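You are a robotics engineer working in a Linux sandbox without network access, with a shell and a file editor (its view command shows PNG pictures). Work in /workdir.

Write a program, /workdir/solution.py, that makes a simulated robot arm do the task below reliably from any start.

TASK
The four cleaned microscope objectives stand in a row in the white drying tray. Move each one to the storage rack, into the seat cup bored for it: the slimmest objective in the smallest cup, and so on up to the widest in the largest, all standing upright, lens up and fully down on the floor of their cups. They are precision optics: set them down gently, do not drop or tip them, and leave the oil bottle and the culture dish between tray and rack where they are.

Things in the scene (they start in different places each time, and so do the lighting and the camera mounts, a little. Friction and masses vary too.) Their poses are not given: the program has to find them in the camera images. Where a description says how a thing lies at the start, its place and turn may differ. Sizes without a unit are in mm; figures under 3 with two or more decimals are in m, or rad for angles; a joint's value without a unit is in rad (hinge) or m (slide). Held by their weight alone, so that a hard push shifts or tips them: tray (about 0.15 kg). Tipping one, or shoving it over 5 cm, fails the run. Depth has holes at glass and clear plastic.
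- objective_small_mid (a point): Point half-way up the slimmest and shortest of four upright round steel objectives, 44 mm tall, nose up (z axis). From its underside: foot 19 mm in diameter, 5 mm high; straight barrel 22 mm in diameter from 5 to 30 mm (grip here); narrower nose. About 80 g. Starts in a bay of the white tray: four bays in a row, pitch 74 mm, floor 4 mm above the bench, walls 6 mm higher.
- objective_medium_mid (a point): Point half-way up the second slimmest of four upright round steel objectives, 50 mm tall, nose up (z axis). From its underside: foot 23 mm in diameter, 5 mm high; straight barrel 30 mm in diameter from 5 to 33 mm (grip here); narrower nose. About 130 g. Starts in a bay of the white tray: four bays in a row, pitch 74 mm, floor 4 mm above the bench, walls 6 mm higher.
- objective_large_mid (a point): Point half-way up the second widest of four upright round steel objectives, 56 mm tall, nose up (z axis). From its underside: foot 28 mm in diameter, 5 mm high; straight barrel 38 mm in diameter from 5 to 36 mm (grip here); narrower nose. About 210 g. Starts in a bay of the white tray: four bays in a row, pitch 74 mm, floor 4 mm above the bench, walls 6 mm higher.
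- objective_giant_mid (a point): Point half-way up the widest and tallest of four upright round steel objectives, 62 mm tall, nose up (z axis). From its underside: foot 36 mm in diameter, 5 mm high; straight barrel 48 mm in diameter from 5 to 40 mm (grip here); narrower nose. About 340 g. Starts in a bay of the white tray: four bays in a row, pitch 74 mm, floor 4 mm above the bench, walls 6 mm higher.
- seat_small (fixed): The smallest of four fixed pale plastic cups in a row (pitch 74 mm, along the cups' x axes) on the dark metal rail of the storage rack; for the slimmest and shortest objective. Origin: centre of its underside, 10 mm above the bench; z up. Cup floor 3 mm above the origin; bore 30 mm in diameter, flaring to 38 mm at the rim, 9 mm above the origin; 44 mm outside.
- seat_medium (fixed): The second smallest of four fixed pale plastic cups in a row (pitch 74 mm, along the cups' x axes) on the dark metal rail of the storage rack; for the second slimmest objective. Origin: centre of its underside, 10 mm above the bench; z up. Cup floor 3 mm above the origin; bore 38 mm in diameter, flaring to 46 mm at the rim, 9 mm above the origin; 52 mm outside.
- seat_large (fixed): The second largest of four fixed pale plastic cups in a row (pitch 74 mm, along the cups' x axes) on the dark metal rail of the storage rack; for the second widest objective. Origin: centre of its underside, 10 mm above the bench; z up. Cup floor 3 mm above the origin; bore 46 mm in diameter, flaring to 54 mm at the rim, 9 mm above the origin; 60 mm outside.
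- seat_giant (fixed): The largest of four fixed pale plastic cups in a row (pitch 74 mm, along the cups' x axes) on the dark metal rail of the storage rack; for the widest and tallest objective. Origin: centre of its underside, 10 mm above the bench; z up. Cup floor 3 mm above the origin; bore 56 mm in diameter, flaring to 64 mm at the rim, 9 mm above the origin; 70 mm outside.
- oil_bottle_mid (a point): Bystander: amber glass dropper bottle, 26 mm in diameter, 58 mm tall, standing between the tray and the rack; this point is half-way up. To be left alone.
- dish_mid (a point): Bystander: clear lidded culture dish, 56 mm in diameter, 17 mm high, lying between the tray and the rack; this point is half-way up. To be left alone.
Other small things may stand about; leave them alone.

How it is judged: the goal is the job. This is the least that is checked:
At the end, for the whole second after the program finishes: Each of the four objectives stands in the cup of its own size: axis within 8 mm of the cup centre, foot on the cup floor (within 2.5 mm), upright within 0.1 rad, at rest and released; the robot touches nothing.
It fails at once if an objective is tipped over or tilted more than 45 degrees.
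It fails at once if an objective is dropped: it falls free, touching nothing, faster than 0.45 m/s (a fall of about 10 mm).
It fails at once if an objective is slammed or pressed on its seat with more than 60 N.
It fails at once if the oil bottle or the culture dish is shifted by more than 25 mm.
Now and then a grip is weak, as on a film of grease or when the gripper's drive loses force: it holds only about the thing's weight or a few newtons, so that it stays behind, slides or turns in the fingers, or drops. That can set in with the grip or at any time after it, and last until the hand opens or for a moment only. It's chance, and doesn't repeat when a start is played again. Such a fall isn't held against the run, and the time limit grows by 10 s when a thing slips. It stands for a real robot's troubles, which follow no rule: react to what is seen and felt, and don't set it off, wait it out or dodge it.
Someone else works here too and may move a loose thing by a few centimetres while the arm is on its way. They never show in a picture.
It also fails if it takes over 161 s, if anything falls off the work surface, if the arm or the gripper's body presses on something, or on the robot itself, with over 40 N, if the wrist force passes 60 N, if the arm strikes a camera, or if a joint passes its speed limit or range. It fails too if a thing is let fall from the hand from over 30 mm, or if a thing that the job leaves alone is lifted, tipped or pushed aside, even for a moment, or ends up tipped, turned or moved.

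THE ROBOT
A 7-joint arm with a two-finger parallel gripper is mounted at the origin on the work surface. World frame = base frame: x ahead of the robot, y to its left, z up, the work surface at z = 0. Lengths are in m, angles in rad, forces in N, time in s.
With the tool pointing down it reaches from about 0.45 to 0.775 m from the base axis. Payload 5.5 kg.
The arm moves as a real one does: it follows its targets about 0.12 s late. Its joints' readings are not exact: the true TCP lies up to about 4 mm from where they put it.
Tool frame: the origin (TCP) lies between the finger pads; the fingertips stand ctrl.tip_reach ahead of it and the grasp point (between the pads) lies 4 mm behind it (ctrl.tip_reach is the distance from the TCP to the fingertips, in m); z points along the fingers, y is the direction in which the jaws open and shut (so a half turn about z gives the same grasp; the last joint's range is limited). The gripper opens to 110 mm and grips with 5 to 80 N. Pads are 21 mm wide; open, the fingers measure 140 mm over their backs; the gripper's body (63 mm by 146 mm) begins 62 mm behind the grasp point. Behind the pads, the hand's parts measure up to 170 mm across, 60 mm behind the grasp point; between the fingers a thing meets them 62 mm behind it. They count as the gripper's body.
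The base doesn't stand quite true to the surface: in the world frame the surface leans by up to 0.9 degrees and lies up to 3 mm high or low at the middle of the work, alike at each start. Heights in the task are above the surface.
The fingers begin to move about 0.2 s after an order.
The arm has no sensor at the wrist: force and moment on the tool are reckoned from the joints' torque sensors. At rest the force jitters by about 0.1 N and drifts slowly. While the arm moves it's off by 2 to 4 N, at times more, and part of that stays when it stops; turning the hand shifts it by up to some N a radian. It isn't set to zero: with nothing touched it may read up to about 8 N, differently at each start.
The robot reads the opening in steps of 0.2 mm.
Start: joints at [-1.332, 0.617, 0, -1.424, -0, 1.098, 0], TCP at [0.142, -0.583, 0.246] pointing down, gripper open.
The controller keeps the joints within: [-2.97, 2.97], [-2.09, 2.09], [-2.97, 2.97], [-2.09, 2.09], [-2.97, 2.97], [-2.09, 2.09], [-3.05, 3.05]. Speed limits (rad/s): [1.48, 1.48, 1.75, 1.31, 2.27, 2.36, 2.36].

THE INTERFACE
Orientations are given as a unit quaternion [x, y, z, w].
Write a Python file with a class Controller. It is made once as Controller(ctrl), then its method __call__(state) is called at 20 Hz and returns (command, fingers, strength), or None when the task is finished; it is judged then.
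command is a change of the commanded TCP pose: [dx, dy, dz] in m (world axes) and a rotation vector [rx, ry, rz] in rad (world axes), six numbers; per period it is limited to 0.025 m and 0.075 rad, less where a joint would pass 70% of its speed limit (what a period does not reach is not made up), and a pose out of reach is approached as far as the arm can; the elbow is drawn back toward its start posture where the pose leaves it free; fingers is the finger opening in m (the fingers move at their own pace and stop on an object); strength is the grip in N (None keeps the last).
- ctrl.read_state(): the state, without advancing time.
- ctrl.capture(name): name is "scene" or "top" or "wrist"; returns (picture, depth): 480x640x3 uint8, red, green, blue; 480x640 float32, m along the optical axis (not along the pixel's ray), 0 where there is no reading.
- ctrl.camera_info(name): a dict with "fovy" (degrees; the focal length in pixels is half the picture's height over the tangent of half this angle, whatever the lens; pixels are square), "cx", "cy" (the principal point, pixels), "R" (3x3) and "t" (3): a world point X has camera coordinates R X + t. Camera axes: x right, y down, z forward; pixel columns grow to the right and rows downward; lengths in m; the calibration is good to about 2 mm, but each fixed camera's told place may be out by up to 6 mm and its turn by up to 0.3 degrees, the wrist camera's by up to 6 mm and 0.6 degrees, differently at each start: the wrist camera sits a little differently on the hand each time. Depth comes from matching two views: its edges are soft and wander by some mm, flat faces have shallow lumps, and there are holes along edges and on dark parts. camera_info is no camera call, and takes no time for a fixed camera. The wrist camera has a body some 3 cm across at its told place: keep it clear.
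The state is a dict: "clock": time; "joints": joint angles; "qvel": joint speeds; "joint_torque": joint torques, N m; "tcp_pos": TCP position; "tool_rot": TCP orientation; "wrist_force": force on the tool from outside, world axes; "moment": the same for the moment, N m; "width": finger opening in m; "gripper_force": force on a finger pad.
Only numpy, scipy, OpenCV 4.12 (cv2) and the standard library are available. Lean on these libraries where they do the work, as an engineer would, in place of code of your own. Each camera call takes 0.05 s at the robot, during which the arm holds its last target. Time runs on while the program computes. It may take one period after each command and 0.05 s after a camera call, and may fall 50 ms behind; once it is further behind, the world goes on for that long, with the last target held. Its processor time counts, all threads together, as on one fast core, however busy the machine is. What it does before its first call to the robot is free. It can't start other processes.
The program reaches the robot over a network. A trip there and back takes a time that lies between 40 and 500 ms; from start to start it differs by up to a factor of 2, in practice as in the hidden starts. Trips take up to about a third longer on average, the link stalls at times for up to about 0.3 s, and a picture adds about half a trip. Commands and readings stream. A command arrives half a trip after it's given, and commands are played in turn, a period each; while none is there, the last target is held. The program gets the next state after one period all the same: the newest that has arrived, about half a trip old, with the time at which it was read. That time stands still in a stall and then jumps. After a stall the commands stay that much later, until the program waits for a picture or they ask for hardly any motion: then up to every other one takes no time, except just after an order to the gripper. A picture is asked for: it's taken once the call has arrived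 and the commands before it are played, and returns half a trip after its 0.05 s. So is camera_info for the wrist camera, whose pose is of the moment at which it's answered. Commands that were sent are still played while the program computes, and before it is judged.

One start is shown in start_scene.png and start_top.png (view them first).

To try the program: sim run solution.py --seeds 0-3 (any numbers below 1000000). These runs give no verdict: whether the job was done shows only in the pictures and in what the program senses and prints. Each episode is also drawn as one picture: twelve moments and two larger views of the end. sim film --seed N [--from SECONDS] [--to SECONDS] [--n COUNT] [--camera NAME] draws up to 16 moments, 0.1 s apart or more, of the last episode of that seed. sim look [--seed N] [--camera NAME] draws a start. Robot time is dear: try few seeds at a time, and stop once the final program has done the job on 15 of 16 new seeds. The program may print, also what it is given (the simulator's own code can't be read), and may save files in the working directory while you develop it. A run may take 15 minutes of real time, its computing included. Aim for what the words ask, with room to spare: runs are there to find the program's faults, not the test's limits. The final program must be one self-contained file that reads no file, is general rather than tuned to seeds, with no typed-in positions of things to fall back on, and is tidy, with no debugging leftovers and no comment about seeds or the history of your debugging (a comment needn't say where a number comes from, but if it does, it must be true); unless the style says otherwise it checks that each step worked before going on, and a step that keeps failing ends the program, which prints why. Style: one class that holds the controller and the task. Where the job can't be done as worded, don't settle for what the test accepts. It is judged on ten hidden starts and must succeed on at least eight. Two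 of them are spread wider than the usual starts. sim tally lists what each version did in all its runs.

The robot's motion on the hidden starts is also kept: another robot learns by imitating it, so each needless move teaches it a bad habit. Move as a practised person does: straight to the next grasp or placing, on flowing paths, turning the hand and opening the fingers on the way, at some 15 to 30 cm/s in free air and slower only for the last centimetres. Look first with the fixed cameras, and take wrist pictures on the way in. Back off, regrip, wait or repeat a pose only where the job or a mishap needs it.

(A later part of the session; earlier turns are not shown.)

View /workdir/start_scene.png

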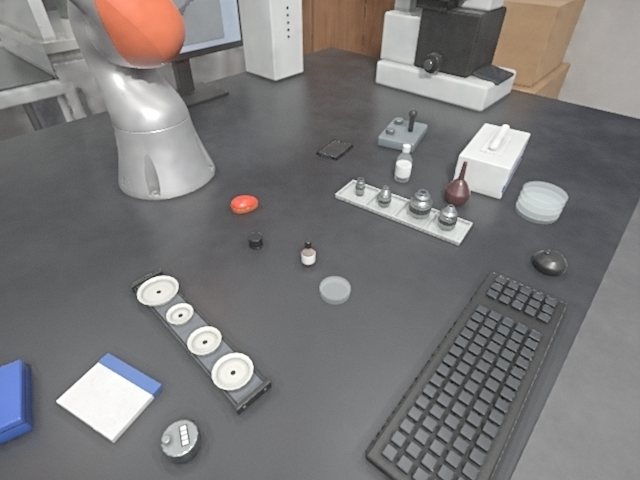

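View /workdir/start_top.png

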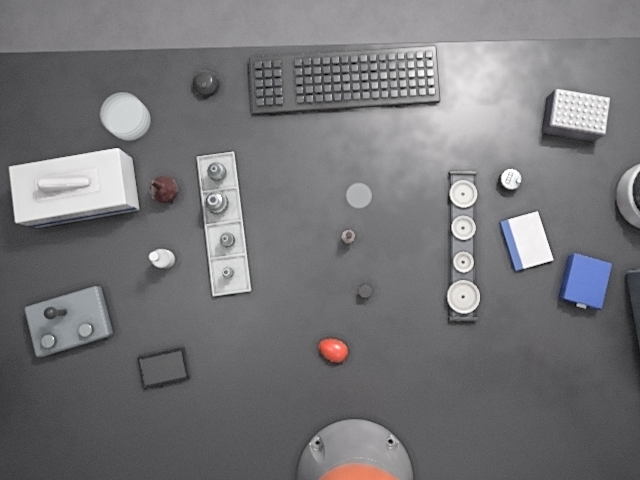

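```bash
cd /workdir; cat > solution.py <<'E'
"""Move four microscope objectives from the drying tray to their cups in the storage rack.

The top camera gives the layout. One wrist picture on the way in to each grasp and each cup gives
the exact place, and the last millimetre into a cup is felt. Objectives and cups are numbered by
size, 0 for the smallest. Lengths are in m unless marked otherwise.
"""
import itertools

import cv2
import numpy as np
from scipy import ndimage, optimize
from scipy.spatial.transform import Rotation

PERIOD = 0.05
UP = np.array([0.0, 0.0, 1.0])

# Outlines of the objectives from foot to lens: (radius, height) in mm.
OUTLINES = [np.array(outline) / 1000 for outline in (
    [(0, 0), (9.5, 0), (9.5, 5), (11, 5), (11, 30), (9.7, 31), (9.5, 35), (7.7, 38), (7.5, 44),
     (0, 44)],
    [(0, 0), (11.5, 0), (11.5, 5), (15, 5), (15, 32.5), (13, 33.5), (5, 50), (0, 50)],
    [(0, 0), (14, 0), (14, 5), (19, 5), (19, 35.5), (16, 36.5), (15.5, 42), (10, 45), (6, 56),
     (0, 56)],
    [(0, 0), (18, 0), (18, 5), (24, 5), (24, 39.5), (20, 41), (17, 45), (16, 53.5), (10.5, 55.5),
     (10.3, 62), (0, 62)])]
RADIUS = np.array([outline[:, 0].max() for outline in OUTLINES])
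HEIGHT = np.array([outline[:, 1].max() for outline in OUTLINES])
GRIP_HEIGHT = np.array([0.018, 0.020, 0.022, 0.025])    # TCP above the objective's underside
CUP_RADIUS = np.array([0.022, 0.026, 0.030, 0.035])
ROW_PITCH = 0.074
TRAY_FLOOR, CUP_FLOOR, CUP_RIM = 0.004, 0.013, 0.019    # above the bench

PAD_HALF_WIDTH = 0.0105
PAD_TOP = -0.016            # tool z of the pads' upper edge
FINGER_THICKNESS = 0.015
FINGER_GAP = 0.012          # between each open pad and the barrel
GRIP_FORCE = 30.0
TOUCH_FORCE = 4.5

SHOULDER = np.array([0.0, 0.0, 0.36])
UPPER_ARM, FOREARM, WRIST_TO_TCP = 0.42, 0.40, 0.2755
ELBOW_RANGE = (0.35, 2.07)
INNER_REACH = 0.425         # with the tool upright

FREE_SPEED = 0.28
CREEP_SPEED = 0.003
HOVER = 0.09                # TCP above the bench for the picture before a grasp
CUP_HOVER = 0.05            # underside above the cup floor for the picture before placing
CRUISE = 0.105              # least TCP height above the bench between tray and rack
ATTEMPTS = 5


class Controller:
    """Runs the task as a generator that yields one command per period."""

    def __init__(self, ctrl):
        cv2.setNumThreads(1)
        self.ctrl = ctrl
        self.state = None
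        self.pos = self.rot = self.opening = None       # as commanded
        self.mount = None       # wrist camera in the tool frame
        self.bench = None       # plane z = a x + b y + c
        self.clutter = None     # points on the things to keep clear of
        self.cups = None        # middle of each cup's floor
        self.feet = None        # middle of each objective's underside, as last known
        self.todo = set(range(4))
        self.steps = self.run()

    def __call__(self, state):
        self.state = state
        return next(self.steps, None)

    # ---------------------------------------------------------------- task

    def run(self):
        self.pos, self.rot = self.sensed_pose()
        self.opening = self.state["width"]
        try:
            self.survey()
            self.calibrate_wrist()
            while self.todo:
                yield from self.store_one()
            print("All four objectives stand in their cups.")
        except RuntimeError as reason:
            print(f"Stopped: {reason}.")
        if self.bench is not None and self.height(self.pos) < CRUISE:
            yield from self.move(self.at_height(self.pos, CRUISE), first=0.08)

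    def store_one(self):
        """Get one more objective into its cup."""
        size = self.next_objective()
        for _ in range(ATTEMPTS):
            size = yield from self.approach(size)
            problem = ((yield from self.grasp(size)) or (yield from self.carry(size))
                       or (yield from self.seat(size)))
            if not problem:
                self.todo.remove(size)
                return
            print(f"Objective {size}: {problem}.")
        raise RuntimeError(f"objective {size} is not in its cup after {ATTEMPTS} attempts")

    def next_objective(self):
        """The first of the order with the least empty-handed travel."""
        def empty_travel(order):
            starts = np.vstack([self.pos, self.cups[list(order[:-1])]])
            return np.linalg.norm(starts - self.feet[list(order)], axis=1).sum()
        return min(itertools.permutations(self.todo), key=empty_travel)[0]

    def approach(self, size):
        """Hover over an objective that the wrist camera has just seen there; return its size."""
        for _ in range(ATTEMPTS):
            rot = self.grasp_rotation(size)
            spot = self.feet[size].copy()
            yield from self.travel(self.at_height(spot, HOVER + max(self.height(spot), 0)), rot,
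                                   opening=self.open_width(size))
            seen = self.find_objectives()
            if not seen:
                seen = yield from self.search(spot)
            size = min(seen, key=lambda k: np.linalg.norm(self.feet[k] - spot))
            grip = self.feet[size] + GRIP_HEIGHT[size] * UP
            room = self.clearance(grip[None], Rotation.concatenate([self.rot]),
                                  self.open_width(size), ignore=size)[0]
            settled = (self.grasp_rotation(size) * self.rot.inv()).magnitude() < 0.2
            if np.linalg.norm((grip - self.pos)[:2]) < 0.02 and (room > 0.006 or settled):
                return size
        raise RuntimeError(f"objective {size} could not be located for a grasp")

    def search(self, spot):
        """Take a wider look around the place where an objective was expected."""
        view = self.at_height(spot + self.rot.apply([0.03, 0, 0]), 0.2)
        view[:2] *= max(1, INNER_REACH / np.linalg.norm(view[:2]))
        yield from self.move(view)
        seen = self.find_objectives()
        if not seen:
            raise RuntimeError("an objective is missing")
        return seen

    def grasp(self, size):
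        """Come down around the barrel and grip it. Returns what went wrong, if anything."""
        self.opening = self.open_width(size)
        rest = self.state["wrist_force"][2]
        above = self.pos
        if (yield from self.descend(self.feet[size] + GRIP_HEIGHT[size] * UP, last=0.06,
                                    stop=lambda: self.state["wrist_force"][2] > rest + 12)):
            yield self.command(self.state["tcp_pos"] + 0.002 * UP)
            yield from self.move(self.at_height(self.pos, self.height(above)))
            return "the fingers met something on the way down"
        for _ in range(2):
            yield from self.close()
            if (abs(self.state["width"] - 2 * RADIUS[size]) < 0.002
                    and self.state["gripper_force"] > 0.6 * GRIP_FORCE):
                return None
            print(f"Objective {size}: the grip is not firm.")
            yield from self.release(size)
        return "could not be gripped"

    def carry(self, size):
        """Take the held objective to above its cup. Returns what went wrong, if anything."""
        seated = self.cups[size] + GRIP_HEIGHT[size] * UP
        rot = self.best_turn(seated, self.rot, size)
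        if (yield from self.travel(seated + CUP_HOVER * UP, rot, held=size, stop=self.hand_empty)):
            return "slipped out of the fingers"
        return None

    def seat(self, size):
        """Set the held objective down in its cup. Returns what went wrong, if anything."""
        picture, points, camera = self.wrist_view()
        self.refine_cup(size, picture, points, camera)
        cup = self.cups[size]
        self.feet[size] = cup
        held = self.between_fingers(size, points)
        if held is None:
            return "is not seen in the hand"
        foot, axis = held
        righting = Rotation.identity()
        if np.arccos(axis[2]) > 0.04:
            righting = Rotation.align_vectors(UP, axis)[0]
        goal = cup + righting.apply(self.state["tcp_pos"] - foot)
        yield from self.set_down(goal, righting * self.rot)
        yield from self.release(size)
        standing = self.between_fingers(size, self.wrist_view()[1])
        if standing is None:
            return "is not seen in its cup"
        foot, axis = standing
        self.feet[size] = foot
        if (np.linalg.norm((foot - cup)[:2]) > 0.006 or abs(foot[2] - cup[2]) > 0.002
                or np.arccos(axis[2]) > 0.08):
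            return "does not stand fully down in its cup"
        return None

    def set_down(self, goal, rot):
        """Lower the held objective to just short of the goal, then creep until it is felt."""
        forces = [self.state["wrist_force"][2]] * 4

        def touching(threshold):
            forces.append(self.state["wrist_force"][2])
            return forces[-1] > np.median(forces[-12:]) + threshold or self.hand_empty()

        if not (yield from self.descend(goal + 0.001 * UP, rot, last=0.015,
                                        stop=lambda: touching(2 * TOUCH_FORCE))):
            while self.pos[2] > goal[2] - 0.004 and not touching(TOUCH_FORCE):
                yield self.command(self.pos - CREEP_SPEED * PERIOD * UP)
        yield self.command(np.append(self.pos[:2], self.state["tcp_pos"][2]))

    # ---------------------------------------------------------------- gripper

    @staticmethod
    def open_width(size):
        return 2 * (RADIUS[size] + FINGER_GAP)

    def hand_empty(self):
        return self.state["width"] < 0.008

    def close(self):
        start, self.opening = self.opening, 0.0
        for _ in range(30):
            before = self.state
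            yield self.command()
            if (self.state["clock"] > before["clock"] and self.state["width"] < start - 0.004
                    and abs(self.state["width"] - before["width"]) < 0.0003):
                return

    def release(self, size):
        self.opening = self.open_width(size)
        for _ in range(60):
            yield self.command()
            if self.state["width"] > self.opening - FINGER_GAP:
                return
        raise RuntimeError("the fingers do not open")

    # ---------------------------------------------------------------- motion

    def sensed_pose(self):
        return np.array(self.state["tcp_pos"]), Rotation.from_quat(self.state["tool_rot"])

    def command(self, pos=None, rot=None):
        """One period's command, which takes the commanded pose to the given one."""
        pos = self.pos if pos is None else pos
        rot = self.rot if rot is None else rot
        change = np.append(pos - self.pos, (rot * self.rot.inv()).as_rotvec())
        self.pos, self.rot = pos, rot
        return change, self.opening, GRIP_FORCE

    def turning(self, rot, shares):
        """Orientations at the given shares of the way from the commanded one to rot."""
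        turn = np.zeros(3) if rot is None else (rot * self.rot.inv()).as_rotvec()
        return Rotation.from_rotvec(np.outer(shares, turn)) * self.rot

    @staticmethod
    def elbow_angle(pos, rot):
        span = np.linalg.norm(pos - rot.apply(WRIST_TO_TCP * UP) - SHOULDER, axis=-1)
        cosine = (span**2 - UPPER_ARM**2 - FOREARM**2) / (2 * UPPER_ARM * FOREARM)
        return np.arccos(np.clip(cosine, -1, 1))

    def follow(self, path, rot, shares, first=FREE_SPEED, last=FREE_SPEED, opening=None, stop=None):
        """Play a path smoothly, turning to rot by the given shares; True if stop() cut it short.

        first and last cap the speed at the path's ends; the fingers take the opening half-way.
        """
        lengths = np.linalg.norm(np.diff(path, axis=0), axis=1)
        gone = np.cumsum(lengths) - lengths / 2
        speed = np.minimum(FREE_SPEED, np.minimum(first + 6 * gone, last + 6 * (gone[-1] - gone)))
        rots = self.turning(rot, shares)
        swing = np.abs(np.diff(np.arctan2(path[:, 1], path[:, 0])))
        twist = (rots[1:] * rots[:-1].inv()).magnitude()
        bend = np.abs(np.diff(self.elbow_angle(path, rots)))
        spans = np.max([lengths / speed, swing / 0.8, (twist + swing) / 1.3, bend / 0.7], axis=0)
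        times = np.append(0, np.cumsum(spans + 1e-9))
        pace = np.convolve(np.ones(int(np.ceil(times[-1] / PERIOD))), np.hanning(9)[1:-1])
        for time in np.cumsum(pace) / pace.sum() * times[-1]:
            share = np.interp(time, times, shares)
            if opening is not None and share > 0.5:
                self.opening = opening
            turn = (rots[-1] * rots[0].inv()).as_rotvec() * share
            yield self.command(np.array([np.interp(time, times, axis) for axis in path.T]),
                               Rotation.from_rotvec(turn) * rots[0])
            if stop and stop():
                return True
        return False

    def move(self, goal, rot=None, **options):
        shares = np.linspace(0, 1, 40)
        return (yield from self.follow(np.linspace(self.pos, goal, 40), rot, shares, **options))

    def descend(self, goal, rot=None, **options):
        """Go down to the goal, lining up over it in the first part of the way."""
        path = np.linspace(self.pos, goal, 60)
        shares = np.sin(np.minimum(np.linspace(0, 2.5, 60), 1) * np.pi / 2)
        path[:, :2] = self.pos[:2] + np.outer(shares, (goal - self.pos)[:2])
        return (yield from self.follow(path, rot, shares, **options))

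    def travel(self, goal, rot, opening=None, held=None, stop=None):
        """Go to the goal on the lowest arch that keeps clear of everything."""
        distance = np.linalg.norm((goal - self.pos)[:2])
        lowest = self.at_height(goal, CRUISE)[2] if distance > 0.08 else goal[2]
        width = self.state["width"]
        arches = []
        for top in max(lowest, goal[2]) + np.arange(0, 0.1, 0.015):
            path, shares = self.arch(goal, top, rise=0.03 if held is None else 0.008)
            widths = np.where(shares > 0.5, opening or width, width)
            room = self.clearance(path, self.turning(rot, shares), widths, held, held is not None)
            wanted = np.minimum(0.7 * room[0] + 0.4 * distance * shares,
                                0.7 * room[-1] + 0.4 * distance * (1 - shares)).clip(max=0.02)
            lack = max((wanted - room).max(), 0)
            arches.append((lack + 0.01 * top, path, shares))
            if lack == 0:
                break
        _, path, shares = min(arches, key=lambda arch: arch[0])
        first = 0.06 if self.height(self.pos) < 0.06 else FREE_SPEED
        return (yield from self.follow(path, rot, shares, first, opening=opening, stop=stop))

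    def arch(self, goal, top, rise):
        """A path up, across and down with rounded corners, and its shares of the way across."""
        start = self.pos
        corner = min(0.5, 0.11 / (np.linalg.norm((goal - start)[:2]) + 1e-6))
        if start[2] > top + 0.03:
            top, corner = start[2], 0.5
        lifted = min(start[2] + rise, top)
        t = np.linspace(0, 1, 20)
        shares = np.concatenate([np.zeros(5), corner * t**2, np.linspace(corner, 1 - corner, 14),
                                 1 - corner * (1 - t)**2])
        heights = np.concatenate([np.linspace(start[2], lifted, 5),
                                  top - (top - lifted) * (1 - t)**2, np.full(14, top),
                                  top - (top - goal[2]) * t**2])
        # The straight line is bowed outward as far as it takes to stay within the elbow's reach.
        a, b = complex(*start[:2]), complex(*goal[:2])
        line, around = a + shares * (b - a), a * (b / a)**shares
        for bow in np.linspace(0, 1, 11):
            track = line + bow * (around - line)
            if np.abs(track).min() > min(INNER_REACH + 0.01, abs(a), abs(b)) - 0.0005:
                break
        return np.column_stack([track.real, track.imag, heights]), shares

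    def grasp_rotation(self, size):
        """Tool down, leaning about the jaw axis only if tray or cup is too near for the elbow."""
        nearest = min(np.linalg.norm(self.feet[size, :2]), np.linalg.norm(self.cups[size, :2]))
        lean = 1.3 * max(INNER_REACH - nearest, 0) / WRIST_TO_TCP
        return self.best_turn(self.feet[size] + GRIP_HEIGHT[size] * UP,
                              Rotation.from_euler("y", np.pi + lean), size)

    def best_turn(self, pos, rot, size):
        """Turn rot about the vertical to give the open hand room at pos, with little turning."""
        jaw = rot.apply([0, 1, 0])
        outward = np.arctan2(pos[1], pos[0]) - np.arctan2(-jaw[0], jaw[1])
        twists = np.linspace(-1.6, 1.6, 33)
        rots = Rotation.from_rotvec(np.outer(outward + twists, UP)) * rot
        room = self.clearance(np.tile(pos, (len(twists), 1)), rots, self.open_width(size), size)
        elbow = self.elbow_angle(self.at_height(pos, HOVER), rots)
        cost = (-150 * np.minimum(room, 0.03) + 200 * np.abs(elbow - np.clip(elbow, *ELBOW_RANGE))
                + 0.5 * (rots * self.rot.inv()).magnitude() + 0.5 * twists**2)
        return rots[int(np.argmin(cost))]

    def clearance(self, positions, rots, widths, ignore=None, held=False):
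        """For each pose, the hand's distance to all but the objective ignore, which it may hold."""
        things = [self.clutter]
        ring = np.exp(2j * np.pi * np.arange(12) / 12)
        for size in set(range(4)) - {ignore}:
            things += [self.feet[size] + np.column_stack([r * ring.real, r * ring.imag, [z] * 12])
                       for r, z in OUTLINES[size][[4, -2]]]
        things = np.vstack(things)
        things = things[np.all((things[:, :2] > positions[:, :2].min(axis=0) - 0.13)
                               & (things[:, :2] < positions[:, :2].max(axis=0) + 0.13), axis=1)]
        x, y, z = np.moveaxis((things - positions[:, None]) @ rots.as_matrix(), -1, 0)
        finger = np.reshape(widths, (-1, 1)) / 2 + FINGER_THICKNESS / 2
        # Fingers, body and camera, as prisms: middle (x, |y|), half sizes (x, y), foremost z.
        parts = [(0, finger, PAD_HALF_WIDTH, FINGER_THICKNESS / 2, self.ctrl.tip_reach),
                 (0, 0, 0.032, 0.085, -0.062), (-0.07, 0, 0.02, 0.02, -0.108)]
        if held:
            parts.append((0, 0, RADIUS[ignore], RADIUS[ignore], GRIP_HEIGHT[ignore]))
        room = np.full(len(positions), 0.1)
        for mid_x, mid_y, half_x, half_y, front in parts:
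            gaps = np.array([np.abs(x - mid_x) - half_x, np.abs(np.abs(y) - mid_y) - half_y,
                             z - front])
            room = np.minimum(room, gaps.max(axis=0).min(axis=1, initial=0.1))
        return room

    # ---------------------------------------------------------------- cameras

    @staticmethod
    def focal_length(camera):
        return 240 / np.tan(np.radians(camera["fovy"]) / 2)

    def cloud(self, depth, camera, stride=1):
        """The point seen by each pixel, NaN where there is no reading."""
        rows, cols = np.mgrid[:480:stride, :640:stride]
        z = np.where(depth > 0, depth, np.nan)[::stride, ::stride]
        scale = z / self.focal_length(camera)
        local = np.dstack([(cols - camera["cx"]) * scale, (rows - camera["cy"]) * scale, z])
        return (local - camera["t"]) @ camera["R"]

    def pixels(self, points, camera):
        local = points @ camera["R"].T + camera["t"]
        return (local[..., :2] / local[..., 2:] * self.focal_length(camera)
                + [camera["cx"], camera["cy"]]).astype(np.float32)

    def height(self, points):
        return points[..., 2] - points[..., :2] @ self.bench[:2] - self.bench[2]

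    def at_height(self, points, height):
        xy = points[..., :2]
        return np.concatenate([xy, xy @ self.bench[:2, None] + self.bench[2] + height], axis=-1)

    def survey(self):
        """Find the bench, the cups, the objectives and the clutter with the top camera."""
        camera = self.ctrl.camera_info("top")
        for _ in range(ATTEMPTS):
            picture, depth = self.ctrl.capture("top")
            points = self.cloud(depth, camera)
            self.bench = self.fit_bench(points)
            self.cups = self.find_cup_row(picture, camera)
            self.feet = self.find_objective_row(picture, points)
            if self.cups is not None and self.feet is not None:
                self.clutter = self.find_clutter(points)
                return
        raise RuntimeError("the top camera does not show a row of cups and a row of objectives")

    @staticmethod
    def fit_bench(points):
        points = points[::5, ::5].reshape(-1, 3)
        points = points[(np.abs(points[:, 2]) < 0.03) & (np.hypot(*points[:, :2].T) < 0.8)]
        terms = np.column_stack([points[:, :2], np.ones(len(points))])
        return optimize.least_squares(lambda plane: terms @ plane - points[:, 2], np.zeros(3),
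                                      loss="cauchy", f_scale=0.003).x

    @staticmethod
    def row_error(places):
        """How far four places are from a straight row with the known pitch."""
        places = np.array(places)[:, :2]
        places -= places.mean(axis=0)
        along = np.linalg.svd(places)[2][0]
        ideal = np.outer(np.arange(4) - 1.5, along) * ROW_PITCH
        return np.linalg.norm(places[np.argsort(places @ along)] - ideal, axis=1).max()

    def rim_scores(self, picture, camera, middle, reach, cell, sizes, hidden=None):
        """A grid at rim height, and for each size how well a pale disc fits at each node."""
        axes = [np.arange(m - r, m + r, cell) for m, r in zip(middle, reach)]
        grid = self.at_height(np.dstack(np.meshgrid(*axes, indexing="ij")), CUP_RIM)
        pixels = self.pixels(grid, camera)
        grey = cv2.cvtColor(picture, cv2.COLOR_RGB2GRAY).astype(np.float32)
        flat = cv2.remap(grey, pixels, None, cv2.INTER_LINEAR, borderMode=cv2.BORDER_REPLICATE)
        edges = np.array(np.gradient(cv2.GaussianBlur(flat, (0, 0), 0.7)))
        edges /= np.hypot(*edges) + 15
        if hidden is not None:
            edges *= cv2.remap(hidden, pixels, None, cv2.INTER_NEAREST) == 0
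        half = int(CUP_RADIUS.max() / cell) + 4
        offsets = np.mgrid[-half:half + 1, -half:half + 1] * cell
        radii = np.hypot(*offsets) + 1e-9
        scores = []
        for size in sizes:
            ring = np.exp(-0.5 * ((radii - CUP_RADIUS[size]) / max(0.6 * cell, 0.0006))**2)
            inward = -offsets / radii * ring / ring.sum()
            scores.append(sum(cv2.filter2D(e, -1, kernel) for e, kernel in zip(edges, inward)))
        return grid, scores

    def find_cup_row(self, picture, camera):
        grid, scores = self.rim_scores(picture, camera, (0.5, 0), (0.38, 0.7), 0.002, range(4))
        candidates = []
        for score in scores:
            peaks = score == ndimage.maximum_filter(score, 15)
            best = np.argsort(-score[peaks])[:5]
            candidates.append(np.column_stack([grid[peaks][best, :2], score[peaks][best]]))
        row = max(map(np.array, itertools.product(*candidates)),
                  key=lambda row: row[:, 2].sum() - 100 * self.row_error(row))
        return self.at_height(row, CUP_FLOOR) if self.row_error(row) < 0.005 else None

    def find_objective_row(self, picture, points):
        """Four small upright things in a row on a white ground, in order of their bulk."""
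        heights = self.height(points)
        labels, _ = ndimage.label(ndimage.binary_closing(heights > 0.024))
        blobs = []
        for label, box in enumerate(ndimage.find_objects(labels), 1):
            box = tuple(slice(max(side.start - 8, 0), side.stop + 8) for side in box)
            blob = (labels[box] == label) & np.isfinite(heights[box])
            if 15 < blob.sum() < 800 and heights[box][blob].max() < 0.085:
                ground = (ndimage.binary_dilation(blob, iterations=7)
                          & ~ndimage.binary_dilation(blob, iterations=3))
                whiteness = np.percentile(picture[box][ground].min(axis=1), 70)
                blobs.append([*points[box][blob].mean(axis=0)[:2], whiteness,
                              heights[box][blob].sum()])
        blobs = sorted(blobs, key=lambda blob: -blob[2])[:12]
        rows = [row for row in map(np.array, itertools.combinations(blobs, 4))
                if self.row_error(row) < 0.03]
        if not rows:
            return None
        row = max(rows, key=lambda row: row[:, 2].min() - 3000 * self.row_error(row))
        return self.at_height(row[np.argsort(row[:, 3])], TRAY_FLOOR)

    def find_clutter(self, points):
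        """The highest point in each 1 cm cell of what stands about."""
        points = points[(self.height(points) > 0.026) & (self.height(points) < 0.3)]
        points = points[np.linalg.norm(points[:, None, :2] - self.feet[:, :2], axis=2).min(axis=1)
                        > 0.036]
        points = points[np.argsort(-points[:, 2])]
        cells = np.round(points[:, :2] / 0.01) @ [1, 1000]
        points = points[np.unique(cells, return_index=True)[1]]
        points[self.height(points) > 0.07, 2] += 0.025      # depth misses thin spouts and tips
        return points

    def calibrate_wrist(self):
        """Correct the wrist camera's told place by where it sees the two finger pads."""
        told = self.ctrl.camera_info("wrist")
        pos, rot = self.sensed_pose()
        self.mount = dict(told, R=told["R"] @ rot.as_matrix(), t=told["R"] @ pos + told["t"])
        points = self.cloud(self.ctrl.capture("wrist")[1], self.mount)
        points = points[(np.abs(points[..., 2] + 0.015) < 0.03) & (np.abs(points[..., 0]) < 0.03)]
        errors = []
        for side in (1, -1):
            x, y, z = points[points[:, 1] * side > 0].T
            y = y * side - self.state["width"] / 2
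            front = np.median(x[np.abs(x - np.percentile(x, 20)) < 0.0015])
            inner = np.abs(x - front - 0.01) < 0.006
            face = np.median(y[inner & (np.abs(z + 0.006) < 0.005)])
            ledge = np.median(z[inner & (np.abs(y - face - 0.0015) < 0.0006)
                                & (np.abs(z - PAD_TOP) < 0.011)])
            errors.append([front + PAD_HALF_WIDTH, face * side, ledge - PAD_TOP])
        error = np.mean(errors, axis=0)
        if not np.linalg.norm(error) < 0.015:
            raise RuntimeError("the wrist camera does not show the finger pads")
        self.mount["t"] = self.mount["t"] + self.mount["R"] @ error

    def wrist_view(self):
        """A wrist picture, its points without those smeared across edges, and the camera."""
        picture, depth = self.ctrl.capture("wrist")
        self.state = self.ctrl.read_state()
        pos, rot = self.sensed_pose()
        turn = self.mount["R"] @ rot.as_matrix().T
        camera = dict(self.mount, R=turn, t=self.mount["t"] - turn @ pos)
        jumps = cv2.morphologyEx(depth, cv2.MORPH_GRADIENT, np.ones((3, 3), np.uint8))
        return picture, self.cloud(np.where(jumps < 0.04 * depth, depth, 0), camera, 2), camera

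    def level_bench(self, points):
        """Set the bench's height to what the wrist camera sees of it near the hand."""
        heights = self.height(points)
        heights = heights[(np.abs(heights) < 0.02)
                          & (np.linalg.norm(points[..., :2] - self.pos[:2], axis=-1) < 0.13)]
        if heights.size:
            self.bench[2] += np.median(heights[heights < np.percentile(heights, 10) + 0.0025])

    def refine_cup(self, size, picture, points, camera):
        """Measure a cup's place in a wrist view; the cups still to fill shift along with it."""
        self.level_bench(points)
        heights = self.height(points)
        hidden = cv2.dilate((heights > CUP_RIM + 0.01).astype(np.uint8), np.ones((11, 11)))
        hidden = cv2.resize(hidden, picture.shape[1::-1], interpolation=cv2.INTER_NEAREST)
        guess = self.cups[size, :2]
        grid, (score,) = self.rim_scores(picture, camera, guess, (0.06, 0.06), 0.0005, [size],
                                         hidden)
        score[np.linalg.norm(grid[..., :2] - guess, axis=-1) > 0.02] = 0
        if score.max() < 0.08:
            raise RuntimeError(f"cup {size} is not seen under the hand")
        cup = self.at_height(grid.reshape(-1, 3)[score.argmax()], CUP_FLOOR)
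        floor = ((np.linalg.norm(points[..., :2] - cup[:2], axis=-1) < CUP_RADIUS[size] - 0.01)
                 & (np.abs(heights - CUP_FLOOR) < 0.003))
        if floor.sum() > 20:
            cup[2] = np.median(points[floor, 2])
        self.cups[list(self.todo)] += cup - self.cups[size]

    @staticmethod
    def surface_distance(points, size, foot, axis):
        """Signed distance of points from an objective's surface."""
        along = (points - foot) @ axis
        across = np.linalg.norm(points - foot - np.outer(along, axis), axis=1)
        corners = OUTLINES[size] @ [1, 1j]
        sides = np.diff(corners)
        local = ((across + 1j * along)[:, None] - corners[:-1]) / sides
        gaps = np.abs((local - local.real.clip(0, 1)) * sides)
        nearest = np.arange(len(points)), gaps.argmin(axis=1)
        return -np.sign(local.imag[nearest]) * gaps[nearest]

    def match(self, points, size, foot, axis):
        """The share of points that lie on an objective at this pose."""
        return np.mean(np.exp(-(self.surface_distance(points, size, foot, axis) / 0.002)**2))

    def fit_objective(self, points, size, foot, axis, hinges=()):
        """Refine an objective's foot, and its axis by turns about the hinges, to fit the points."""
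        def pose(x):
            turn = Rotation.from_rotvec(40 * x[3:] @ np.reshape(hinges, (-1, 3)))
            return foot + x[:3], turn.apply(axis)
        fit = optimize.least_squares(lambda x: self.surface_distance(points, size, *pose(x)),
                                     np.zeros(3 + len(hinges)), x_scale=0.003, loss="cauchy",
                                     f_scale=0.001, ftol=1e-3, max_nfev=15)
        return pose(fit.x)

    def find_objectives(self):
        """Locate the objectives still to do in a wrist picture; return the sizes seen."""
        points = self.wrist_view()[1]
        self.level_bench(points)
        heights = self.height(points)
        ahead = (points - self.pos) @ self.rot.apply(UP) > self.ctrl.tip_reach + 0.004
        labels, count = ndimage.label(ahead & (heights > 0.022))
        found = {}
        for label in np.flatnonzero(np.bincount(labels.ravel())[1:] > 50) + 1:
            blob = points[labels == label]
            top = np.percentile(blob[:, 2], 98)
            lens = np.append(blob[blob[:, 2] > top - 0.003, :2].mean(axis=0), top)
            blob = blob[::len(blob) // 400 + 1]
            size = max(range(4), key=lambda k: self.match(blob, k, lens - HEIGHT[k] * UP, UP))
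            if size in self.todo and -0.004 < self.height(lens) - HEIGHT[size] < CUP_RIM + 0.004:
                foot, axis = self.fit_objective(blob, size, lens - HEIGHT[size] * UP, UP)
                score = self.match(blob, size, foot, axis)
                if score > found.get(size, (0.65,))[0]:
                    found[size] = score, foot
        for size, (_, foot) in found.items():
            # The top camera may have mixed up two sizes: then the other one is where this was put.
            other = min(self.todo, key=lambda k: np.linalg.norm(self.feet[k] - foot))
            if np.linalg.norm((self.feet[other] - foot)[:2]) < 0.02:
                self.feet[other] = self.feet[size]
            self.feet[size] = foot
        return list(found)

    def between_fingers(self, size, points):
        """Foot and axis of the objective between the fingers, or None if it is not there."""
        pos, rot = self.sensed_pose()
        x, y, z = np.moveaxis((points - pos) @ rot.as_matrix(), -1, 0)
        points = points[(np.abs(x) < 0.04) & (np.abs(y) < min(RADIUS[size], self.state["width"] / 2 - 0.002))
                        & (np.abs(z) < 0.045) & (self.height(points) > CUP_RIM + 0.003)]
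        if len(points) < 50:
            return None
        points = points[::len(points) // 500 + 1]
        jaw = rot.apply([0, 1, 0])
        axes = Rotation.from_rotvec(np.outer(np.linspace(-0.9, 0.9, 7), jaw)).apply(UP)
        guesses = [(pos - slide * UP - GRIP_HEIGHT[size] * axis, axis)
                   for axis in axes for slide in np.arange(0, 0.03, 0.005)]
        guess = max(guesses, key=lambda pose: self.match(points[::3], size, *pose))
        pose = self.fit_objective(points, size, *guess, hinges=[jaw, np.cross(jaw, UP)])
        return pose if self.match(points, size, *pose) > 0.5 else None
E
python3 - <<'E'
s=open('/workdir/solution.py').read()
s=s.replace("""        return (yield from self.follow(path, rot, shares, first, opening=opening, stop=stop))
""","""        stopped = yield from self.follow(path, rot, shares, first, opening=opening, stop=stop)
        yield from self.settle()
        return stopped

    def settle(self):
        \"\"\"Let the arm catch up with its target; if it cannot, take its pose as the target.\"\"\"
        deadline = self.state["clock"] + 1.5
        while np.linalg.norm(self.state["tcp_pos"] - self.pos) > 0.0015:
            yield self.command()
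            if self.state["clock"] > deadline:
                self.pos, self.rot = self.sensed_pose()
""").replace("""        yield from self.move(view)
""","""        yield from self.travel(view, self.rot)
""")
open('/workdir/solution.py','w').write(s)
E
cat > devtail.py <<'E'

import pickle,time as _t
np.set_printoptions(precision=1,suppress=True,linewidth=200)
Base=Controller
class Proxy:
    def __init__(s,c): s.c=c;s.pics=[];s.tip_reach=c.tip_reach;s.read_state=c.read_state;s.camera_info=c.camera_info
    def capture(s,n):
        r=s.c.capture(n);s.pics.append((n,r,s.c.read_state(),s.tag()));return r
class Controller(Base):
    def __init__(s,c):
        super().__init__(Proxy(c));s.log=[];s.ctrl.tag=s.tag;s.msgs=[]
    def tag(s):
        import sys
        f=sys._getframe();n=[]
        while f and f.f_code.co_name!='__call__': n.append(f.f_code.co_name);f=f.f_back
        return '/'.join(n[::-1])
    def __call__(s,st):
        try: r=super().__call__(st)
        except Exception:
            import traceback;print(traceback.format_exc());r=None
        g=s.steps;n=[]
        while g is not None and hasattr(g,'gi_code'): n.append(g.gi_code.co_name);g=g.gi_yieldfrom
        s.log.append(('/'.join(n[2:]),st,s.pos,s.opening))
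        if r is None: pickle.dump(dict(log=s.log,pics=s.ctrl.pics,mount=s.mount,bench=s.bench,cups=s.cups,feet=s.feet,clutter=s.clutter,msgs=s.msgs,top=s.ctrl.camera_info('top')),open('data/r_%d.pkl'%_t.time_ns(),'wb'))
        return r
    def say(s,*a): s.msgs.append(' '.join(str(x) for x in ('%.2f'%s.state['clock'],)+a))
    def match(s,*a): s.m=super().match(*a);return s.m
    def rim_scores(s,*a):
        r=super().rim_scores(*a);s.rs=r[1][0];return r
    def between_fingers(s,k,p):
        r=super().between_fingers(k,p);pos,rot=s.sensed_pose()
        if r is None: s.say('  between none',k)
        else: s.say('  between',k,'tool',rot.inv().apply(r[0]-pos)*1e3,'tilt mrad',rot.inv().apply(r[1])[:2]*1e3,'cup',(r[0]-s.cups[k])*1e3,'m %.2f'%s.m)
        return r
    def refine_cup(s,k,*a):
        c=s.cups[k].copy();r=super().refine_cup(k,*a);s.say('  cup',k,(s.cups[k]-c)*1e3,'%.2f'%s.rs.max(),'h %.1f'%(s.height(s.cups[k])*1e3));return r
    def find_objectives(s,*a,**kw):
        f=s.feet.copy();r=super().find_objectives(*a,**kw);s.say('find',*[f'{k}:{(s.feet[k]-f[k])*1e3}' for k in r],'m %.2f'%getattr(s,'m',0),'yaw %.2f'%np.arctan2(*(s.rot.apply([0,1,0])[:2]*[-1,1])));return r
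    def set_down(s,goal,*a,**kw):
        r=yield from super().set_down(goal,*a,**kw);s.say('  touch dz %.1f'%((s.pos-goal)[2]*1e3));return r
E
cat > rep.py <<'E'
import pickle,sys,numpy as np
v='-v' in sys.argv
for a in sys.argv[1:]:
    if a=='-v':continue
    d=pickle.load(open(f'data/run{a}.pkl','rb'));print('== seed',a,d['log'][-1][1]['clock'])
    if v: print('\n'.join(d['msgs']))
    L=d['log'];ev=[]
    for i in range(1,len(L)):
        t,st,p,w=L[i];b=L[i-1][1]
        if w==0 and 'close' not in t and (abs(st['width']-b['width'])>.0005 or abs(st['gripper_force']-b['gripper_force'])>3): ev.append(f"   ! {t} t={st['clock']:.2f} z={st['tcp_pos'][2]*1e3:.0f} w={st['width']*1e3:.1f} g={st['gripper_force']:.1f}")
    if ev: print('\n'.join(ev[:14]))
E
cat > go.sh <<'E'
#!/bin/bash
# go.sh from to [-v]
cd /workdir; cat solution.py devtail.py $EXTRA > dev.py; rm -f data/r_*
sim run dev.py --seeds $1-$2 | sed 's/peaks (.*limit)//' | grep -v 'printed:'
i=$1; for f in $(ls data/r_*); do mv $f data/run$i.pkl; i=$((i+1)); done
python3 rep.py $3 $(seq $1 $2)
E
chmod +x go.sh; time ./go.sh 0 2 -v
```

```text
seed 0: ran (36.02 s, 0.28 s of it while the program computed)
  : {'wrist_N': 28.66, 'joint_speed': 0.44}
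    All four objectives stand in their cups.
seed 1: ran (44.24 s, 0.2 s of it while the program computed)
  : {'wrist_N': 15.62, 'joint_speed': 0.42}
    Objective 1: the grip is not firm.
    Objective 1: the grip is not firm.
    Objective 1: could not be gripped.
    Objective 1: the grip is not firm.
    Objective 1: the grip is not firm.
    Objective 1: could not be gripped.
    Objective 1: the grip is not firm.
    Objective 1: the grip is not firm.
    Objective 1: could not be gripped.
    Objective 1: the grip is not firm.
    Objective 1: the grip is not firm.
    Objective 1: could not be gripped.
    Objective 1: the grip is not firm.
    Objective 1: the grip is not firm.
    Objective 1: could not be gripped.
    Stopped: objective 1 is not in its cup after 5 attempts.
seed 2: ran (32.77 s, 0.25 s of it while the program computed)
  : {'wrist_N': 20.29, 'joint_speed': 0.42}
    All four objectives stand in their cups.
seed 0 drawn, picture: /workdir/pics/film_20_0.png
seed 1 drawn, picture: /workdir/pics/film_20_1.png
seed 2 drawn, picture: /workdir/pics/film_20_2.png
3 run
== seed 0 31.1583
4.42 find 2:[-3.  -1.7  0.3] 1:[-6.1 -4.4 -0.4] m 0.66 yaw -0.44
7.67   cup 1 [-6.  -2.  -0.6] 0.37 h 13.2
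7.67   between 1 tool [-0.4 -0.8 19.6] tilt mrad [19.  12.7] cup [ 6.   1.2 51. ] m 0.93
8.88   touch dz 0.7
9.44   between 1 tool [ 0.  -0.9 19.7] tilt mrad [ 3.6 26.8] cup [-0.4  0.1  0.6] m 0.94
11.51 find 3:[-1.7 -2.   0.1] 0:[-5.8 -3.3 -0.3] 2:[-0.3 -0.8 -0.2] m 0.89 yaw 0.14
14.67   cup 2 [ 0.5 -1.5 -0. ] 0.39 h 13.3
14.67   between 2 tool [ 1.2 -0.8 21.9] tilt mrad [-30.3  16. ] cup [-1.7  0.6 50.1] m 0.92
15.72   touch dz 1.1
16.23   between 2 tool [ 1.3 -1.  21.9] tilt mrad [-35.9  22.8] cup [-0.1 -0.2  1. ] m 0.93
18.41 find 3:[-0.7 -0.7 -0.2] 0:[-1.1  0.2 -0.3] m 0.94 yaw -0.44
22.06   cup 0 [-1.5  1.   0.1] 0.38 h 13.3
22.06   between 0 tool [ 0.2 -0.8 17.7] tilt mrad [ 4.1 16.9] cup [ 0.9 -1.6 50.1] m 0.94
23.35   touch dz 0.4
23.86   between 0 tool [-0.1 -0.7 17.6] tilt mrad [11.3 21. ] cup [ 0.3 -0.1  0.5] m 0.93
25.76 find 3:[-0.6 -0.4 -0.4] m 0.91 yaw -0.40
28.91   cup 3 [-0.5  0.5 -0.1] 0.38 h 13.3
28.91   between 3 tool [ 0.  -0.8 24.5] tilt mrad [-3.3 16.9] cup [ 0.  -1.2 50.5] m 0.93
30.01   touch dz 0.8
30.52   between 3 tool [ 0.2 -0.6 24.5] tilt mrad [-7.7 15.6] cup [-0.1  0.3  0.8] m 0.93
== seed 1 34.625
4.62 find 2:[-5.7  2.1 -6.5] 1:[-7.6  4.5 -7.4] m 0.93 yaw -0.00
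8.10   cup 1 [-3.5 -5.  -7.1] 0.40 h 13.0
8.10   between 1 tool [ 0.2 -0.1 20.2] tilt mrad [1.9 2.1] cup [ 3.3  5.  57. ] m 0.94
9.45   touch dz 0.2
10.07   between 1 tool [-0.2 -0.4 20. ] tilt mrad [ 9.6 25.7] cup [ 0.4 -0.3  0.3] m 0.94
12.50 find 2:[ 0.8 -0.9 -0.4] m 0.89 yaw 0.08
16.08   cup 2 [1.  2.  0.1] 0.38 h 13.1
16.08   between 2 tool [ 1.2  0.3 22.2] tilt mrad [-39.1  -8.4] cup [-2.4 -1.7 49.8] m 0.91
17.18   touch dz 1.0
17.74   between 2 tool [ 1.8  0.3 22.4] tilt mrad [-81.7  -5.1] cup [-0.6 -0.1  0.8] m 0.92
20.28 find 3:[-2.3  5.5 -6.9] 0:[-0.5 -3.7 -7.3] m 0.54 yaw 0.14
24.01   cup 0 [-1.  -0.5  0.3] 0.37 h 13.1
24.01   between 0 tool [ 0.3 -0.2 17.8] tilt mrad [2.7 5.8] cup [ 0.7  0.3 49.9] m 0.94
25.42   touch dz 0.1
25.89   between 0 tool [ 0.2  0.  17.8] tilt mrad [ 3.9 12.8] cup [0.  0.3 0.1] m 0.94
28.42 find 3:[ 0.7 -1.6 -0.3] m 0.91 yaw 0.12
32.29   cup 3 [1.  0.  0.2] 0.38 h 13.1
32.29   between 3 tool [ 0.6  0.2 24.6] tilt mrad [-13.1  -1.4] cup [-1.8  0.2 50.1] m 0.93
33.50   touch dz 0.5
33.98   between 3 tool [ 1.   0.3 24.7] tilt mrad [-19.2   0.1] cup [-0.4  0.1  0.3] m 0.93
== seed 2 42.8417
3.36 find 2:[  6.1 -13.1   0.9] 0:[  2.7 -13.1   0.6] m 0.93 yaw 0.21
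7.13   cup 0 [ 6.5 -8.5 -1.9] 0.38 h 13.1
7.13   between 0 tool [ 0.8 -0.3 17.8] tilt mrad [-14.4  12.4] cup [-7.3  7.9 52.2] m 0.94
8.53   touch dz 0.2
9.02   between 0 tool [ 1.1 -0.5 17.7] tilt mrad [-27.4  33.1] cup [-0.3 -0.3  0.3] m 0.94
11.29 find 1:[  5.5 -11.6   0.4] 3:[  8.4 -12.1   0.6] m 0.80 yaw 0.33
14.62   cup 3 [ 0.  -1.5  0.3] 0.33 h 13.1
14.62   between 3 tool [ 1.4  0.  24.9] tilt mrad [-31.6   3.2] cup [-1.2  0.5 49.8] m 0.93
15.93   touch dz 0.4
16.50   between 3 tool [ 1.3  0.1 24.8] tilt mrad [-27.1   1.6] cup [0.  0.1 0.5] m 0.93
18.88 find 2:[ 1.  -0.4  0.1] 1:[-182.8   -3.4    3.7] m 0.74 yaw 0.32
22.31   cup 2 [-0.5  2.   0.3] 0.36 h 13.0
22.31   between 2 tool [ 1.4 -0.3 21.9] tilt mrad [-44.5   9.7] cup [-1.1 -2.2 49.8] m 0.92
23.41   touch dz 0.9
23.90   between 2 tool [ 1.6 -0.3 22.3] tilt mrad [-81.9  20.7] cup [-0.2  0.   0.5] m 0.92
26.07 find 1:[ 2.1  2.1 -0.5] m 0.81 yaw -1.32
29.80 find 1:[-0.3  0.1  0.4] m 0.87 yaw -1.22
33.08 find 1:[0.1 0.2 0.4] m 0.82 yaw -1.22
36.36 find 1:[-0.2 -0.3 -0.2] m 0.81 yaw -1.22
39.63 find 1:[-0.2 -0.2  0.1] m 0.84 yaw -1.22

real	0m28.916s
user	0m0.424s
sys	0m0.063s
```

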